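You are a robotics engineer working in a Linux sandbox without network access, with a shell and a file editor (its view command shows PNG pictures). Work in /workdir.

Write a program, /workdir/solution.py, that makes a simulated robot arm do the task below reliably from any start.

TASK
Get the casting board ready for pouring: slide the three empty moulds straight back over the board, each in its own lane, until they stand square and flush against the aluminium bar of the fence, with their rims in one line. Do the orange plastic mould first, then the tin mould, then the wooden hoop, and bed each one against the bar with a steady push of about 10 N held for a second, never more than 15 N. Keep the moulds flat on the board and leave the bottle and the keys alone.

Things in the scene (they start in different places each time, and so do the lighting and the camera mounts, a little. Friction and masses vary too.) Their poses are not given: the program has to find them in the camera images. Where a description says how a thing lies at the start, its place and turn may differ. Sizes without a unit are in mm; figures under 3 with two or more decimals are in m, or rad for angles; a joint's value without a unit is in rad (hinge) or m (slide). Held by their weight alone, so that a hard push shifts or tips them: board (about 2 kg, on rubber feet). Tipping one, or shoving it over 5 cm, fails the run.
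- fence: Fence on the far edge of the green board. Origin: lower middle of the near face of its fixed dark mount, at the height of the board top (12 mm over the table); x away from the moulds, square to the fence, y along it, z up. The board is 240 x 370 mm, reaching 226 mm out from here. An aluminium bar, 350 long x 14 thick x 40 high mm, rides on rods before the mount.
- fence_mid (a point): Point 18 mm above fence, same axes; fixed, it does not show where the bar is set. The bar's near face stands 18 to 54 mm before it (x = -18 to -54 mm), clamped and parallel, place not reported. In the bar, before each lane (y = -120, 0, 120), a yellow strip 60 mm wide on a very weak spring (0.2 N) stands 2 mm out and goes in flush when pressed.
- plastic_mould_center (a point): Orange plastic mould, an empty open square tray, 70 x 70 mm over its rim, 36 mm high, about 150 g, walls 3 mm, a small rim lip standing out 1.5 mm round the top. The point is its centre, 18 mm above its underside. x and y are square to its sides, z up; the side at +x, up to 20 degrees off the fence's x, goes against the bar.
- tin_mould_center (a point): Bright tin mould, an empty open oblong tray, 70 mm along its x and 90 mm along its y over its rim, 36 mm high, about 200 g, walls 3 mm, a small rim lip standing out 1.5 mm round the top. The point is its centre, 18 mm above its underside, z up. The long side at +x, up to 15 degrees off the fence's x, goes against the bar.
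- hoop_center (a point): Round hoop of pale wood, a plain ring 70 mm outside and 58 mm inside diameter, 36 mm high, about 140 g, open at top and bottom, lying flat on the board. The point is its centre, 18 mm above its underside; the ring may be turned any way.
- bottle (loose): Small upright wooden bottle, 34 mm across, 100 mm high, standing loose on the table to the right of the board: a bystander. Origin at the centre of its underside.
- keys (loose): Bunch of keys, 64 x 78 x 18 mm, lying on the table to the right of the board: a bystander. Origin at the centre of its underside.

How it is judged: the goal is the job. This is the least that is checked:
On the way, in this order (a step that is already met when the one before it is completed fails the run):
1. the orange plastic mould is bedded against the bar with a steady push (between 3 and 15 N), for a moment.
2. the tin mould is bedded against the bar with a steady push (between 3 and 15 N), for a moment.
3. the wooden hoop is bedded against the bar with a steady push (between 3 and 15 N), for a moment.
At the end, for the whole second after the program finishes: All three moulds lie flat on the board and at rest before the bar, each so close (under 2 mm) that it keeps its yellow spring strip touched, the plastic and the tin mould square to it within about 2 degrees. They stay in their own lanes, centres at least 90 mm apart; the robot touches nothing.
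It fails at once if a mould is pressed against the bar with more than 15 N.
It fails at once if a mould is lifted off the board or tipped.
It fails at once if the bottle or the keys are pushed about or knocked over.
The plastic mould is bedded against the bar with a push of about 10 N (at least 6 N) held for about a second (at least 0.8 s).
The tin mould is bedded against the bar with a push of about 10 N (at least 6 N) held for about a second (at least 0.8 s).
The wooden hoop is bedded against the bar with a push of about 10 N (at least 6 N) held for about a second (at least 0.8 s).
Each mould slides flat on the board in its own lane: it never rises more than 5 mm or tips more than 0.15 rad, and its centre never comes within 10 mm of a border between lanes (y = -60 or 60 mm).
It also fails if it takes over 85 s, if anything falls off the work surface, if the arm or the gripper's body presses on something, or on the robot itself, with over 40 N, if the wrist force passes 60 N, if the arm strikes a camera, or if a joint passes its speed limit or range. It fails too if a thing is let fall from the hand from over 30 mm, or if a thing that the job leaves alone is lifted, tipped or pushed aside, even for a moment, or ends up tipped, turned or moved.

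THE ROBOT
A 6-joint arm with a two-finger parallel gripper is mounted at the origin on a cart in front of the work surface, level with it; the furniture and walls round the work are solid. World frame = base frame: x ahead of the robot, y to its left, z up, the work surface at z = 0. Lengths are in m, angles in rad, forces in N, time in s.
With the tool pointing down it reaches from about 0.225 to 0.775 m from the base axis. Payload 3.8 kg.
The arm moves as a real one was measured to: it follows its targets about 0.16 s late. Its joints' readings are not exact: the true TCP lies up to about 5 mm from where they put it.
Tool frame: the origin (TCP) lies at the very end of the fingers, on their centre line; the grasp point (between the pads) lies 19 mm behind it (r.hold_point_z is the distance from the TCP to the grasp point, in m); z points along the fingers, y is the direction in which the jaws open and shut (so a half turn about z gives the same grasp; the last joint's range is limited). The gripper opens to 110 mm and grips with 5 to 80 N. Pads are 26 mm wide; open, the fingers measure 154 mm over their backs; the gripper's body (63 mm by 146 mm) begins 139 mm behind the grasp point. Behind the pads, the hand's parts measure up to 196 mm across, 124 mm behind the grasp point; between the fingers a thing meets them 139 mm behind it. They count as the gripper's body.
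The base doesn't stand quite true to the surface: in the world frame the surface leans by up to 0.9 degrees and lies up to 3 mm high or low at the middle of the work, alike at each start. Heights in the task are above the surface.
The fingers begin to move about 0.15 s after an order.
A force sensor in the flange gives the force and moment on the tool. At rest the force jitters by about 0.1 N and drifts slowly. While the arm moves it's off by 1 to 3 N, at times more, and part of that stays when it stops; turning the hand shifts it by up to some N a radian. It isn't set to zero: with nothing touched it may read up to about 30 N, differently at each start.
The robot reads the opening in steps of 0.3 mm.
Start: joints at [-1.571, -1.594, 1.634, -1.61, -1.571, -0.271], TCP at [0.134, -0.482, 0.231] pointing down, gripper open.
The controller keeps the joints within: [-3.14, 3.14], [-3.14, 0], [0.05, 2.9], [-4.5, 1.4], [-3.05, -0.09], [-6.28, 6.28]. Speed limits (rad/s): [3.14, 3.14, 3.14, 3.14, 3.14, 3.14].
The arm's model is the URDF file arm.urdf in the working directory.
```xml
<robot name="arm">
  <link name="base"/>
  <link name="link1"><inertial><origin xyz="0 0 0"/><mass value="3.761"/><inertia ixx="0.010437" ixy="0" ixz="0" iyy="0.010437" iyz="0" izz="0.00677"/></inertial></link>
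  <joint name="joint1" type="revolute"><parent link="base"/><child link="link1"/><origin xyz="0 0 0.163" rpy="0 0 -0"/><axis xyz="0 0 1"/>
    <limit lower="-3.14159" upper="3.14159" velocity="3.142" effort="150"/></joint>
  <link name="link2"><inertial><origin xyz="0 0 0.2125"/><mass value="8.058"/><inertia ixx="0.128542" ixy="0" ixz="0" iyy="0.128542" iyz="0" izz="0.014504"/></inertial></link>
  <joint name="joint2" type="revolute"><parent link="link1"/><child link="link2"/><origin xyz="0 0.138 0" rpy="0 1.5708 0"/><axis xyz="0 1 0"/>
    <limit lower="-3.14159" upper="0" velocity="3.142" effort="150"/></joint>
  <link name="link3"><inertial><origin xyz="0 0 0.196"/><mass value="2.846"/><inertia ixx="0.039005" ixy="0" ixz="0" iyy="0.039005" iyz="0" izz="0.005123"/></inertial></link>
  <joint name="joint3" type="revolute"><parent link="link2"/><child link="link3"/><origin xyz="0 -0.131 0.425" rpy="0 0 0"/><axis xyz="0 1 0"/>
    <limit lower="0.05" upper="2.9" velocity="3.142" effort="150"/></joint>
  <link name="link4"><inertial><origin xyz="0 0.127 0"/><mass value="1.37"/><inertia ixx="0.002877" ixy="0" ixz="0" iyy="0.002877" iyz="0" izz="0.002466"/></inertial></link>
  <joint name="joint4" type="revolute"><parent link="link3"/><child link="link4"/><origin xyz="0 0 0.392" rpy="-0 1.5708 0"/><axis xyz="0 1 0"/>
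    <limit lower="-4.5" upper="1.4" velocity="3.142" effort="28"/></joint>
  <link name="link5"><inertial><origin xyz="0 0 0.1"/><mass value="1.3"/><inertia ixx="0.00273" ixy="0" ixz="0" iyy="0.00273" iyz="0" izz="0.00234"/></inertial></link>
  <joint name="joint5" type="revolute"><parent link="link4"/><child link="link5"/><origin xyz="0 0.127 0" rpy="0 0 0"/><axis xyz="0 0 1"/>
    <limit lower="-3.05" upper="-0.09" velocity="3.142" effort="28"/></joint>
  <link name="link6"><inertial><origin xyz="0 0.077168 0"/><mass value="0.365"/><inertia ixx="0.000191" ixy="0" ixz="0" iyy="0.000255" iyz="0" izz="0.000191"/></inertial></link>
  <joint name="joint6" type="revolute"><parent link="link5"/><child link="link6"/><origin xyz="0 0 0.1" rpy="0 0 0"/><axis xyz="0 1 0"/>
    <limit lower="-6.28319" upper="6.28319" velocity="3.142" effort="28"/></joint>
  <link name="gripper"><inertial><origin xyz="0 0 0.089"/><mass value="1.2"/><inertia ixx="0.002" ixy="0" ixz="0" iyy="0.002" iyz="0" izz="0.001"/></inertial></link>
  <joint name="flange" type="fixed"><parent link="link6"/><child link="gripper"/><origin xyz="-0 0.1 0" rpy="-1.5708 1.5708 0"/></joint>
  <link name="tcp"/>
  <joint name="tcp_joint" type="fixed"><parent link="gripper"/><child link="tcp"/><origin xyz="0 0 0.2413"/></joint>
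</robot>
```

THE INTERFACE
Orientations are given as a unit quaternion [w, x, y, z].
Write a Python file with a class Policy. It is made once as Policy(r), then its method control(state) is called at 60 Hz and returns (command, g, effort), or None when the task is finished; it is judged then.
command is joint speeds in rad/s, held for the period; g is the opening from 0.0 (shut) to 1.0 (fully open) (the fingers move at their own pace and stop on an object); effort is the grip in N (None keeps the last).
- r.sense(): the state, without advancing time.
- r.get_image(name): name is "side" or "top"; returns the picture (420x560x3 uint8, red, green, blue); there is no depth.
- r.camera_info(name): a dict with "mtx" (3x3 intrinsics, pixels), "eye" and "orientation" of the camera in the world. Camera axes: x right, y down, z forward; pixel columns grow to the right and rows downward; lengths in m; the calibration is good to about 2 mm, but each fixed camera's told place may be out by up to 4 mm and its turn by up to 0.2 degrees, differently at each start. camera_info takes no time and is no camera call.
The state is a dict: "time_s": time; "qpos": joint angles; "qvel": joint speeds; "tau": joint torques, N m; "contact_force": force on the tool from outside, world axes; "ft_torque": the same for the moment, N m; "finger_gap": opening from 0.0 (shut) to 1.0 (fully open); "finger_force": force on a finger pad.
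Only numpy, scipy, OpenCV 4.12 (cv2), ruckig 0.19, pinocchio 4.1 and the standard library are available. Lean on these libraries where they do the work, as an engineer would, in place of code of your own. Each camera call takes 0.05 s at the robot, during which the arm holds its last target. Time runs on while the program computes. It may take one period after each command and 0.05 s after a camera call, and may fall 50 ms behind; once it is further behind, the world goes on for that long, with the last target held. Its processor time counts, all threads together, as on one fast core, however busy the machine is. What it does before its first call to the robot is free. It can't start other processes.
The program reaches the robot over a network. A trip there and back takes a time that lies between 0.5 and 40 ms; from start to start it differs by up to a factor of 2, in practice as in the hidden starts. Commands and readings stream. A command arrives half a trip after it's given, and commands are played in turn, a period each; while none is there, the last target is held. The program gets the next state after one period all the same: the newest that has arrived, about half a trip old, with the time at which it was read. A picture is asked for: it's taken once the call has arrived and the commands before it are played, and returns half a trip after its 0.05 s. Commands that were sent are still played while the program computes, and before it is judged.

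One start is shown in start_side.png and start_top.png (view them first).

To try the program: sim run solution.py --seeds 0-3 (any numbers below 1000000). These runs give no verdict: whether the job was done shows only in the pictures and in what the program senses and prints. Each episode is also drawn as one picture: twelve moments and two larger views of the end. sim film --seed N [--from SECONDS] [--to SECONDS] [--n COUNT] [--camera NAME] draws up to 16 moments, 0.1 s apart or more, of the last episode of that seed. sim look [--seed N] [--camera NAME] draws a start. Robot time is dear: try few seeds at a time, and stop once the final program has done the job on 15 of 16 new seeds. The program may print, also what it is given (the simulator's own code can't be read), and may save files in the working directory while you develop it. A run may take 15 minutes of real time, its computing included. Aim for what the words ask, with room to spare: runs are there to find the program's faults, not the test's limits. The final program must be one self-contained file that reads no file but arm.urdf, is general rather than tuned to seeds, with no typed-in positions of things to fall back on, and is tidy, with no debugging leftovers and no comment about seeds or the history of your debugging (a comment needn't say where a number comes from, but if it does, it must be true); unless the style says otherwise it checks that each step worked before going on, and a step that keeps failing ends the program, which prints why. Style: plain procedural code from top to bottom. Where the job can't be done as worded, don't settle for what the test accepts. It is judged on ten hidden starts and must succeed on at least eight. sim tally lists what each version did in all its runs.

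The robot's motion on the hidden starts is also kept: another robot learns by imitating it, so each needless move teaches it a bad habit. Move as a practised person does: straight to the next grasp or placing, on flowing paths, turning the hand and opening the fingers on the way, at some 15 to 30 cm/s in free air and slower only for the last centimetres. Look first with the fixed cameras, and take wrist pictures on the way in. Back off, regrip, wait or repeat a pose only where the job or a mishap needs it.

View /workdir/start_side.png

View /workdir/start_top.png

```bash
cd /workdir; ls -la; sim --help; cat arm.urdf | head -50; nproc; python3 -c "import matplotlib; print(1)"
```

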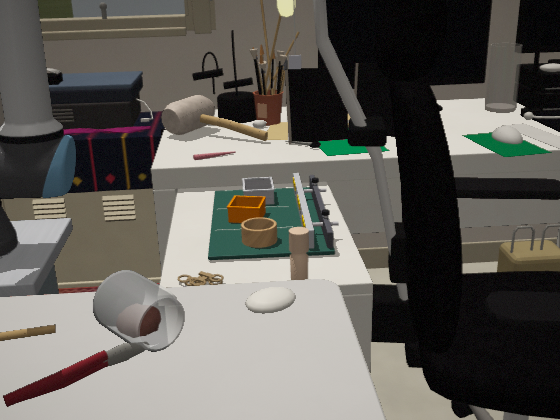

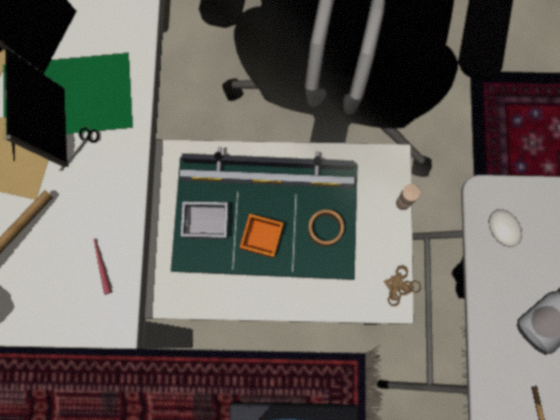

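```text
total 692
drwxr-xr-x  3 agent agent   4096 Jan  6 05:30 .
drwxr-xr-x 23 root  root    4096 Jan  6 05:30 ..
-rw-r--r--  1 agent agent   2853 Jan  1  1970 arm.urdf
drwxr-xr-x  2 agent agent   4096 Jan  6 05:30 pics
-rw-r--r--  1 agent agent 331587 Jan  1  1970 start_side.png
-rw-r--r--  1 agent agent 359566 Jan  1  1970 start_top.png
usage: sim [-h] {run,look,film,tally} ...

positional arguments:
  {run,look,film,tally}

options:
  -h, --help            show this help message and exit
<robot name="arm">
  <link name="base"/>
  <link name="link1"><inertial><origin xyz="0 0 0"/><mass value="3.761"/><inertia ixx="0.010437" ixy="0" ixz="0" iyy="0.010437" iyz="0" izz="0.00677"/></inertial></link>
  <joint name="joint1" type="revolute"><parent link="base"/><child link="link1"/><origin xyz="0 0 0.163" rpy="0 0 -0"/><axis xyz="0 0 1"/>
    <limit lower="-3.14159" upper="3.14159" velocity="3.142" effort="150"/></joint>
  <link name="link2"><inertial><origin xyz="0 0 0.2125"/><mass value="8.058"/><inertia ixx="0.128542" ixy="0" ixz="0" iyy="0.128542" iyz="0" izz="0.014504"/></inertial></link>
  <joint name="joint2" type="revolute"><parent link="link1"/><child link="link2"/><origin xyz="0 0.138 0" rpy="0 1.5708 0"/><axis xyz="0 1 0"/>
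    <limit lower="-3.14159" upper="0" velocity="3.142" effort="150"/></joint>
  <link name="link3"><inertial><origin xyz="0 0 0.196"/><mass value="2.846"/><inertia ixx="0.039005" ixy="0" ixz="0" iyy="0.039005" iyz="0" izz="0.005123"/></inertial></link>
  <joint name="joint3" type="revolute"><parent link="link2"/><child link="link3"/><origin xyz="0 -0.131 0.425" rpy="0 0 0"/><axis xyz="0 1 0"/>
    <limit lower="0.05" upper="2.9" velocity="3.142" effort="150"/></joint>
  <link name="link4"><inertial><origin xyz="0 0.127 0"/><mass value="1.37"/><inertia ixx="0.002877" ixy="0" ixz="0" iyy="0.002877" iyz="0" izz="0.002466"/></inertial></link>
  <joint name="joint4" type="revolute"><parent link="link3"/><child link="link4"/><origin xyz="0 0 0.392" rpy="-0 1.5708 0"/><axis xyz="0 1 0"/>
    <limit lower="-4.5" upper="1.4" velocity="3.142" effort="28"/></joint>
  <link name="link5"><inertial><origin xyz="0 0 0.1"/><mass value="1.3"/><inertia ixx="0.00273" ixy="0" ixz="0" iyy="0.00273" iyz="0" izz="0.00234"/></inertial></link>
  <joint name="joint5" type="revolute"><parent link="link4"/><child link="link5"/><origin xyz="0 0.127 0" rpy="0 0 0"/><axis xyz="0 0 1"/>
    <limit lower="-3.05" upper="-0.09" velocity="3.142" effort="28"/></joint>
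  <link name="link6"><inertial><origin xyz="0 0.077168 0"/><mass value="0.365"/><inertia ixx="0.000191" ixy="0" ixz="0" iyy="0.000255" iyz="0" izz="0.000191"/></inertial></link>
  <joint name="joint6" type="revolute"><parent link="link5"/><child link="link6"/><origin xyz="0 0 0.1" rpy="0 0 0"/><axis xyz="0 1 0"/>
    <limit lower="-6.28319" upper="6.28319" velocity="3.142" effort="28"/></joint>
  <link name="gripper"><inertial><origin xyz="0 0 0.089"/><mass value="1.2"/><inertia ixx="0.002" ixy="0" ixz="0" iyy="0.002" iyz="0" izz="0.001"/></inertial></link>
  <joint name="flange" type="fixed"><parent link="link6"/><child link="gripper"/><origin xyz="-0 0.1 0" rpy="-1.5708 1.5708 0"/></joint>
  <link name="tcp"/>
  <joint name="tcp_joint" type="fixed"><parent link="gripper"/><child link="tcp"/><origin xyz="0 0 0.2413"/></joint>
</robot>4
Traceback (most recent call last):
  File "<string>", line 1, in <module>
    import matplotlib; print(1)
    ^^^^^^^^^^^^^^^^^
ModuleNotFoundError: No module named 'matplotlib'
```

```bash
cd /workdir; sim run -h; sim look -h; sim film -h; ls pics; for s in 1 2 3; do sim look --seed $s; done; ls pics; sim tally
```

```text
usage: sim run [-h] [--seeds SEEDS] [--film] program

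positional arguments:
  program

options:
  -h, --help     show this help message and exit
  --seeds SEEDS
  --film
usage: sim look [-h] [--seed SEED] [--camera CAMERA]

options:
  -h, --help       show this help message and exit
  --seed SEED
  --camera CAMERA
usage: sim film [-h] [--seed SEED] [--from START] [--to STOP] [--n N]
                [--camera CAMERA]

options:
  -h, --help       show this help message and exit
  --seed SEED
  --from START
  --to STOP
  --n N
  --camera CAMERA
picture: /workdir/pics/look_1.png
picture: /workdir/pics/look_2.png
picture: /workdir/pics/look_3.png
look_1.png
look_2.png
look_3.png
no runs yet
```

View /workdir/pics/look_1.png

View /workdir/pics/look_2.png

View /workdir/pics/look_3.png

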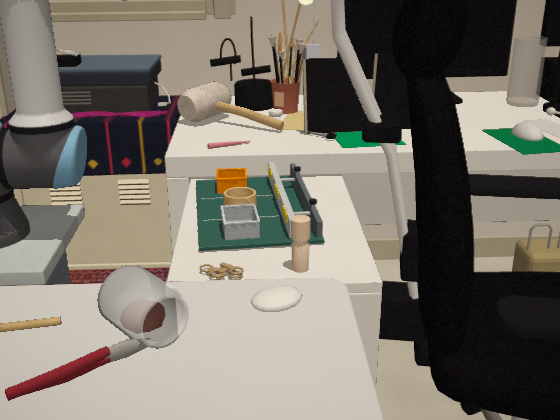

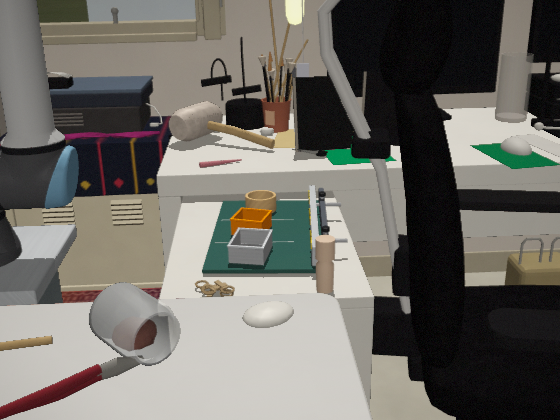

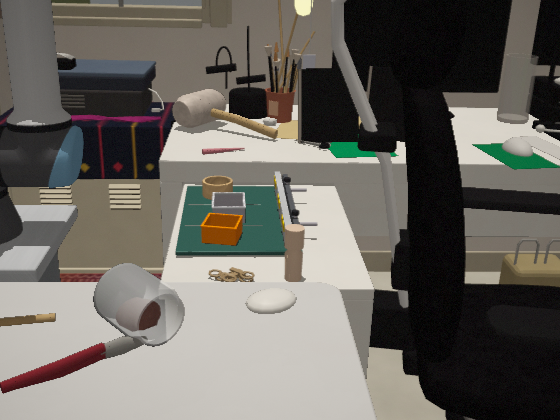

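```bash
cd /workdir; mkdir -p data; cat > probe.py <<'E'
import numpy as np, pickle, time, glob
class Policy:
    def __init__(s,r):
        s.r=r
        d={}
        for n in('top','side'):
            d[n]=r.get_image(n); d[n+'_info']=r.camera_info(n)
        d['top2']=r.get_image('top')
        d['state']=r.sense()
        k=len(glob.glob('/workdir/data/*.pkl'))
        pickle.dump(d,open('/workdir/data/%d.pkl'%time.time_ns(),'wb'))
        print(d['top_info'],d['side_info'],d['state'],r.hold_point_z,[a for a in dir(r) if a[0]!='_'])
    def control(s,st): return None
E
sim run probe.py --seeds 0-11 | cut -c1-600 | head -70; ls data
```

```text
seed 0: ran (1.46 s)
  peaks (forces smoothed over 0.04 s; joint_speed as a share of its limit): {'wrist_N': 0.03, 'joint_speed': 0.0}
  printed:
    {'mtx': array([[658.13855008,   0.        , 291.66262731],
           [  0.        , 658.13855008, 210.71724715],
           [  0.        ,   0.        ,   1.        ]]), 'eye': array([0.33337984, 0.01595692, 1.33728475]), 'orientation': array([ 0.07008055, -0.70256627,  0.70463064, -0.0706046 ])} {'mtx': array([[659.23211809,   0.        , 275.3783312 ],
           [  0.        , 659.23211809, 213.57129479],
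           [  0.        ,   0.        ,   1.        ]]), 'eye': array([ 0.52194163, -1.22758949,  0.52711984]), 'orientation': array([-0.56445549,  0.82483747, -0.03195716,  0.00344739])} {'time_s': 0.1583, 'qpos': array([-1.571292, -1.594296,  1.6338  , -1.610304, -1.5708  , -0.271296]), 'qvel': array([ 0.00019211, -0.00096118, -0.00228753, -0.00205801, -0.0021253 ,
            0.00088257]), 'tau': array([ 2.11291967e-01, -2.31735046e+01, -2.46016780e+01, -2.83634411e+00,
            5.86244504e-04,  1.26590285e-02]), 'contact_force': array([  3.70046971,   7.11236423, -11.90892921]), 'ft_torque': array([ 0.23509714, -0.25207877, -0.0677195 ]), 'finger_force': 0.0, 'finger_gap': 0.9993122171945701} 0.0189 ['PlanningError', 'camera_info', 'get_image', 'hold_point_z', 'sense']
seed 1: ran (1.46 s)
  peaks (forces smoothed over 0.04 s; joint_speed as a share of its limit): {'wrist_N': 0.03, 'joint_speed': 0.0}
  printed:
    {'mtx': array([[658.13855008,   0.        , 291.66262731],
           [  0.        , 658.13855008, 210.71724715],
           [  0.        ,   0.        ,   1.        ]]), 'eye': array([0.33559926, 0.00451361, 1.33435682]), 'orientation': array([ 0.05969679, -0.69779877,  0.71095692, -0.0636665 ])} {'mtx': array([[659.23211809,   0.        , 275.3783312 ],
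           [  0.        , 659.23211809, 213.57129479],
           [  0.        ,   0.        ,   1.        ]]), 'eye': array([ 0.53970668, -1.2224077 ,  0.54990204]), 'orientation': array([-0.55095628,  0.83424291, -0.02191597,  0.00237524])} {'time_s': 0.1583, 'qpos': array([-1.571304, -1.594296,  1.6338  , -1.610304, -1.5708  , -0.271308]), 'qvel': array([-0.00103223, -0.00196763, -0.00172465, -0.00255384, -0.00063805,
            0.00142915]), 'tau': array([  0.14840111, -23.22772777, -24.68303675,  -2.76921006,
             0.04919131,  -0.05482313]), 'contact_force': array([ 0.95415765, -6.81828307, -3.13071873]), 'ft_torque': array([-0.09628258,  0.00188818, -0.02390907]), 'finger_force': 0.0, 'finger_gap': 0.9993122171945701} 0.0189 ['PlanningError', 'camera_info', 'get_image', 'hold_point_z', 'sense']
seed 2: ran (1.47 s)
  peaks (forces smoothed over 0.04 s; joint_speed as a share of its limit): {'wrist_N': 0.03, 'joint_speed': 0.0}
  printed:
    {'mtx': array([[658.13855008,   0.        , 291.66262731],
           [  0.        , 658.13855008, 210.71724715],
           [  0.        ,   0.        ,   1.        ]]), 'eye': array([ 0.32039648, -0.00207517,  1.36114621]), 'orientation': array([ 0.07008755, -0.69496555,  0.71254615, -0.06624649])} {'mtx': array([[659.23211809,   0.        , 275.3783312 ],
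           [  0.        , 659.23211809, 213.57129479],
           [  0.        ,   0.        ,   1.        ]]), 'eye': array([ 0.54417725, -1.22868835,  0.5445836 ]), 'orientation': array([-0.56524901,  0.82445128, -0.02768394,  0.00269107])} {'time_s': 0.1667, 'qpos': array([-1.571316, -1.594308,  1.6338  , -1.610304, -1.5708  , -0.271308]), 'qvel': array([ 0.00038936, -0.00273467, -0.00028207,  0.00116781, -0.00147915,
           -0.00038675]), 'tau': array([ 2.10524374e-01, -2.32281456e+01, -2.46609646e+01, -2.80753029e+00,
            3.85007319e-02, -2.71627017e-03]), 'contact_force': array([ -0.32784828,  -2.3480123 , -10.14128311]), 'ft_torque': array([-0.00143501,  0.1538807 , -0.03897967]), 'finger_force': 0.0, 'finger_gap': 0.9993122171945701} 0.0189 ['PlanningError', 'camera_info', 'get_image', 'hold_point_z', 'sense']
seed 3: ran (1.46 s)
  peaks (forces smoothed over 0.04 s; joint_speed as a share of its limit): {'wrist_N': 0.03, 'joint_speed': 0.0}
  printed:
    {'mtx': array([[658.13855008,   0.        , 291.66262731],
           [  0.        , 658.13855008, 210.71724715],
           [  0.        ,   0.        ,   1.        ]]), 'eye': array([ 0.33583006, -0.00262213,  1.35632339]), 'orientation': array([ 0.06618777, -0.69957625,  0.70877368, -0.06206545])} {'mtx': array([[659.23211809,   0.        , 275.3783312 ],
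           [  0.        , 659.23211809, 213.57129479],
           [  0.        ,   0.        ,   1.        ]]), 'eye': array([ 0.52174673, -1.23203538,  0.54116196]), 'orientation': array([-0.55759409,  0.82972687, -0.01561682,  0.01995661])} {'time_s': 0.1583, 'qpos': array([-1.571304, -1.594296,  1.6338  , -1.610304, -1.5708  , -0.271296]), 'qvel': array([-0.00135926,  0.00103384,  0.00362069,  0.00039832,  0.00310503,
            0.00039158]), 'tau': array([  0.17431885, -23.27724534, -24.62178733,  -2.80766673,
             0.08821198,   0.0341029 ]), 'contact_force': array([3.30691667, 0.42016787, 0.77302645]), 'ft_torque': array([ 0.0050702 , -0.03817688, -0.03022135]), 'finger_force': 0.0, 'finger_gap': 0.9993122171945701} 0.0189 ['PlanningError', 'camera_info', 'get_image', 'hold_point_z', 'sense']
seed 4: ran (1.46 s)
  peaks (forces smoothed over 0.04 s; joint_speed as a share of its limit): {'wrist_N': 0.03, 'joint_speed': 0.0}
  printed:
    {'mtx': array([[658.13855008,   0.        , 291.66262731],
           [  0.        , 658.13855008, 210.71724715],
           [  0.        ,   0.        ,   1.        ]]), 'eye': array([0.33735272, 0.00301268, 1.3318091 ]), 'orientation': array([ 0.07049703, -0.6777826 ,  0.72837896, -0.07144936])} {'mtx': array([[659.23211809,   0.        , 275.3783312 ],
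           [  0.        , 659.23211809, 213.57129479],
           [  0.        ,   0.        ,   1.        ]]), 'eye': array([ 0.5288221 , -1.22044913,  0.55052337]), 'orientation': array([-0.55882322,  0.82892887, -0.01647166,  0.01795043])} {'time_s': 0.1583, 'qpos': array([-1.571304, -1.594308,  1.6338  , -1.610304, -1.5708  , -0.271296]), 'qvel': array([-4.15354960e-03, -8.92980715e-06,  1.67951806e-03,  3.69028427e-03,
            1.45225658e-03,  9.24935829e-04]), 'tau': array([  0.18070887, -23.12814344, -24.70661529,  -2.83849166,
            -0.0476804 ,   0.04128234]), 'contact_force': array([-8.87754578, -1.12982735, -2.5436    ]), 'ft_torque': array([-0.01394254,  0.28520864, -0.07909025]), 'finger_force': 0.0, 'finger_gap': 0.9993122171945701} 0.0189 ['PlanningError', 'camera_info', 'get_image', 'hold_point_z', 'sense']
seed 5: ran (1.46 s)
  peaks (forces smoothed over 0.04 s; joint_speed as a share of its limit): {'wrist_N': 0.03, 'joint_speed': 0.0}
  printed:
    {'mtx': array([[658.13855008,   0.        , 291.66262731],
           [  0.        , 658.13855008, 210.71724715],
           [  0.        ,   0.        ,   1.        ]]), 'eye': array([0.31145177, 0.00353669, 1.36150182]), 'orientation': array([ 0.07277612, -0.69067788,  0.71582576, -0.07253402])} {'mtx': array([[659.23211809,   0.        , 275.3783312 ],
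           [  0.        , 659.23211809, 213.57129479],
           [  0.        ,   0.        ,   1.        ]]), 'eye': array([ 0.55160331, -1.23239379,  0.53453986]), 'orientation': array([-0.56412823,  0.82542111, -0.0206333 , -0.00368834])} {'time_s': 0.1583, 'qpos': array([-1.571304, -1.594296,  1.6338  , -1.610304, -1.5708  , -0.271296]), 'qvel': array([ 0.00117973,  0.00164742,  0.00023306,  0.0023608 , -0.00042248,
            0.00071996]), 'tau': array([  0.16159935, -23.19939604, -24.58801156,  -2.8114137 ,
             0.08552814,  -0.06310466]), 'contact_force': array([ 1.24560263, -8.04242777, -1.74277071]), 'ft_torque': array([-0.4504954 , -0.13972868,  0.25435811]), 'finger_force': 0.0, 'finger_gap': 0.9993122171945701} 0.0189 ['PlanningError', 'camera_info', 'get_image', 'hold_point_z', 'sense']
seed 6: ran (1.46 s)
  peaks (forces smoothed over 0.04 s; joint_speed as a share of its limit): {'wrist_N': 0.03, 'joint_speed': 0.0}
  printed:
    {'mtx': array([[658.13855008,   0.        , 291.66262731],
           [  0.        , 658.13855008, 210.71724715],
           [  0.        ,   0.        ,   1.        ]]), 'eye': array([ 0.3201101 , -0.01568576,  1.36086412]), 'orientation': array([-0.06844927,  0.71180329, -0.69598346,  0.06525182])} {'mtx': array([[659.23211809,   0.        , 275.3783312 ],
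           [  0.        , 659.23211809, 213.57129479],
           [  0.        ,   0.        ,   1.        ]]), 'eye': array([ 0.52584613, -1.23454442,  0.54971932]), 'orientation': array([-0.55866986,  0.82904151, -0.02134053,  0.01107878])} {'time_s': 0.1583, 'qpos': array([-1.571292, -1.594308,  1.6338  , -1.610304, -1.5708  , -0.271296]), 'qvel': array([ 1.10943376e-03,  2.39440247e-03, -1.69046036e-05,  1.99220919e-03,
            5.24329452e-04,  1.08646583e-03]), 'tau': array([ 2.67638481e-01, -2.32533985e+01, -2.46608926e+01, -2.77595208e+00,
           -8.81647578e-03, -4.25011662e-02]), 'contact_force': array([-3.49131978,  9.66256477,  1.17836997]), 'ft_torque': array([0.2591652 , 0.07393953, 0.2631891 ]), 'finger_force': 0.0, 'finger_gap': 0.9993122171945701} 0.0189 ['PlanningError', 'camera_info', 'get_image', 'hold_point_z', 'sense']
1799213496824808790.pkl
1799213496838458660.pkl
1799213497047397827.pkl
1799213497517688889.pkl
1799213501132589354.pkl
1799213501372848889.pkl
1799213501521555020.pkl
1799213501989029763.pkl
1799213505294022636.pkl
1799213505339967983.pkl
1799213505366994851.pkl
1799213506198079262.pkl
```

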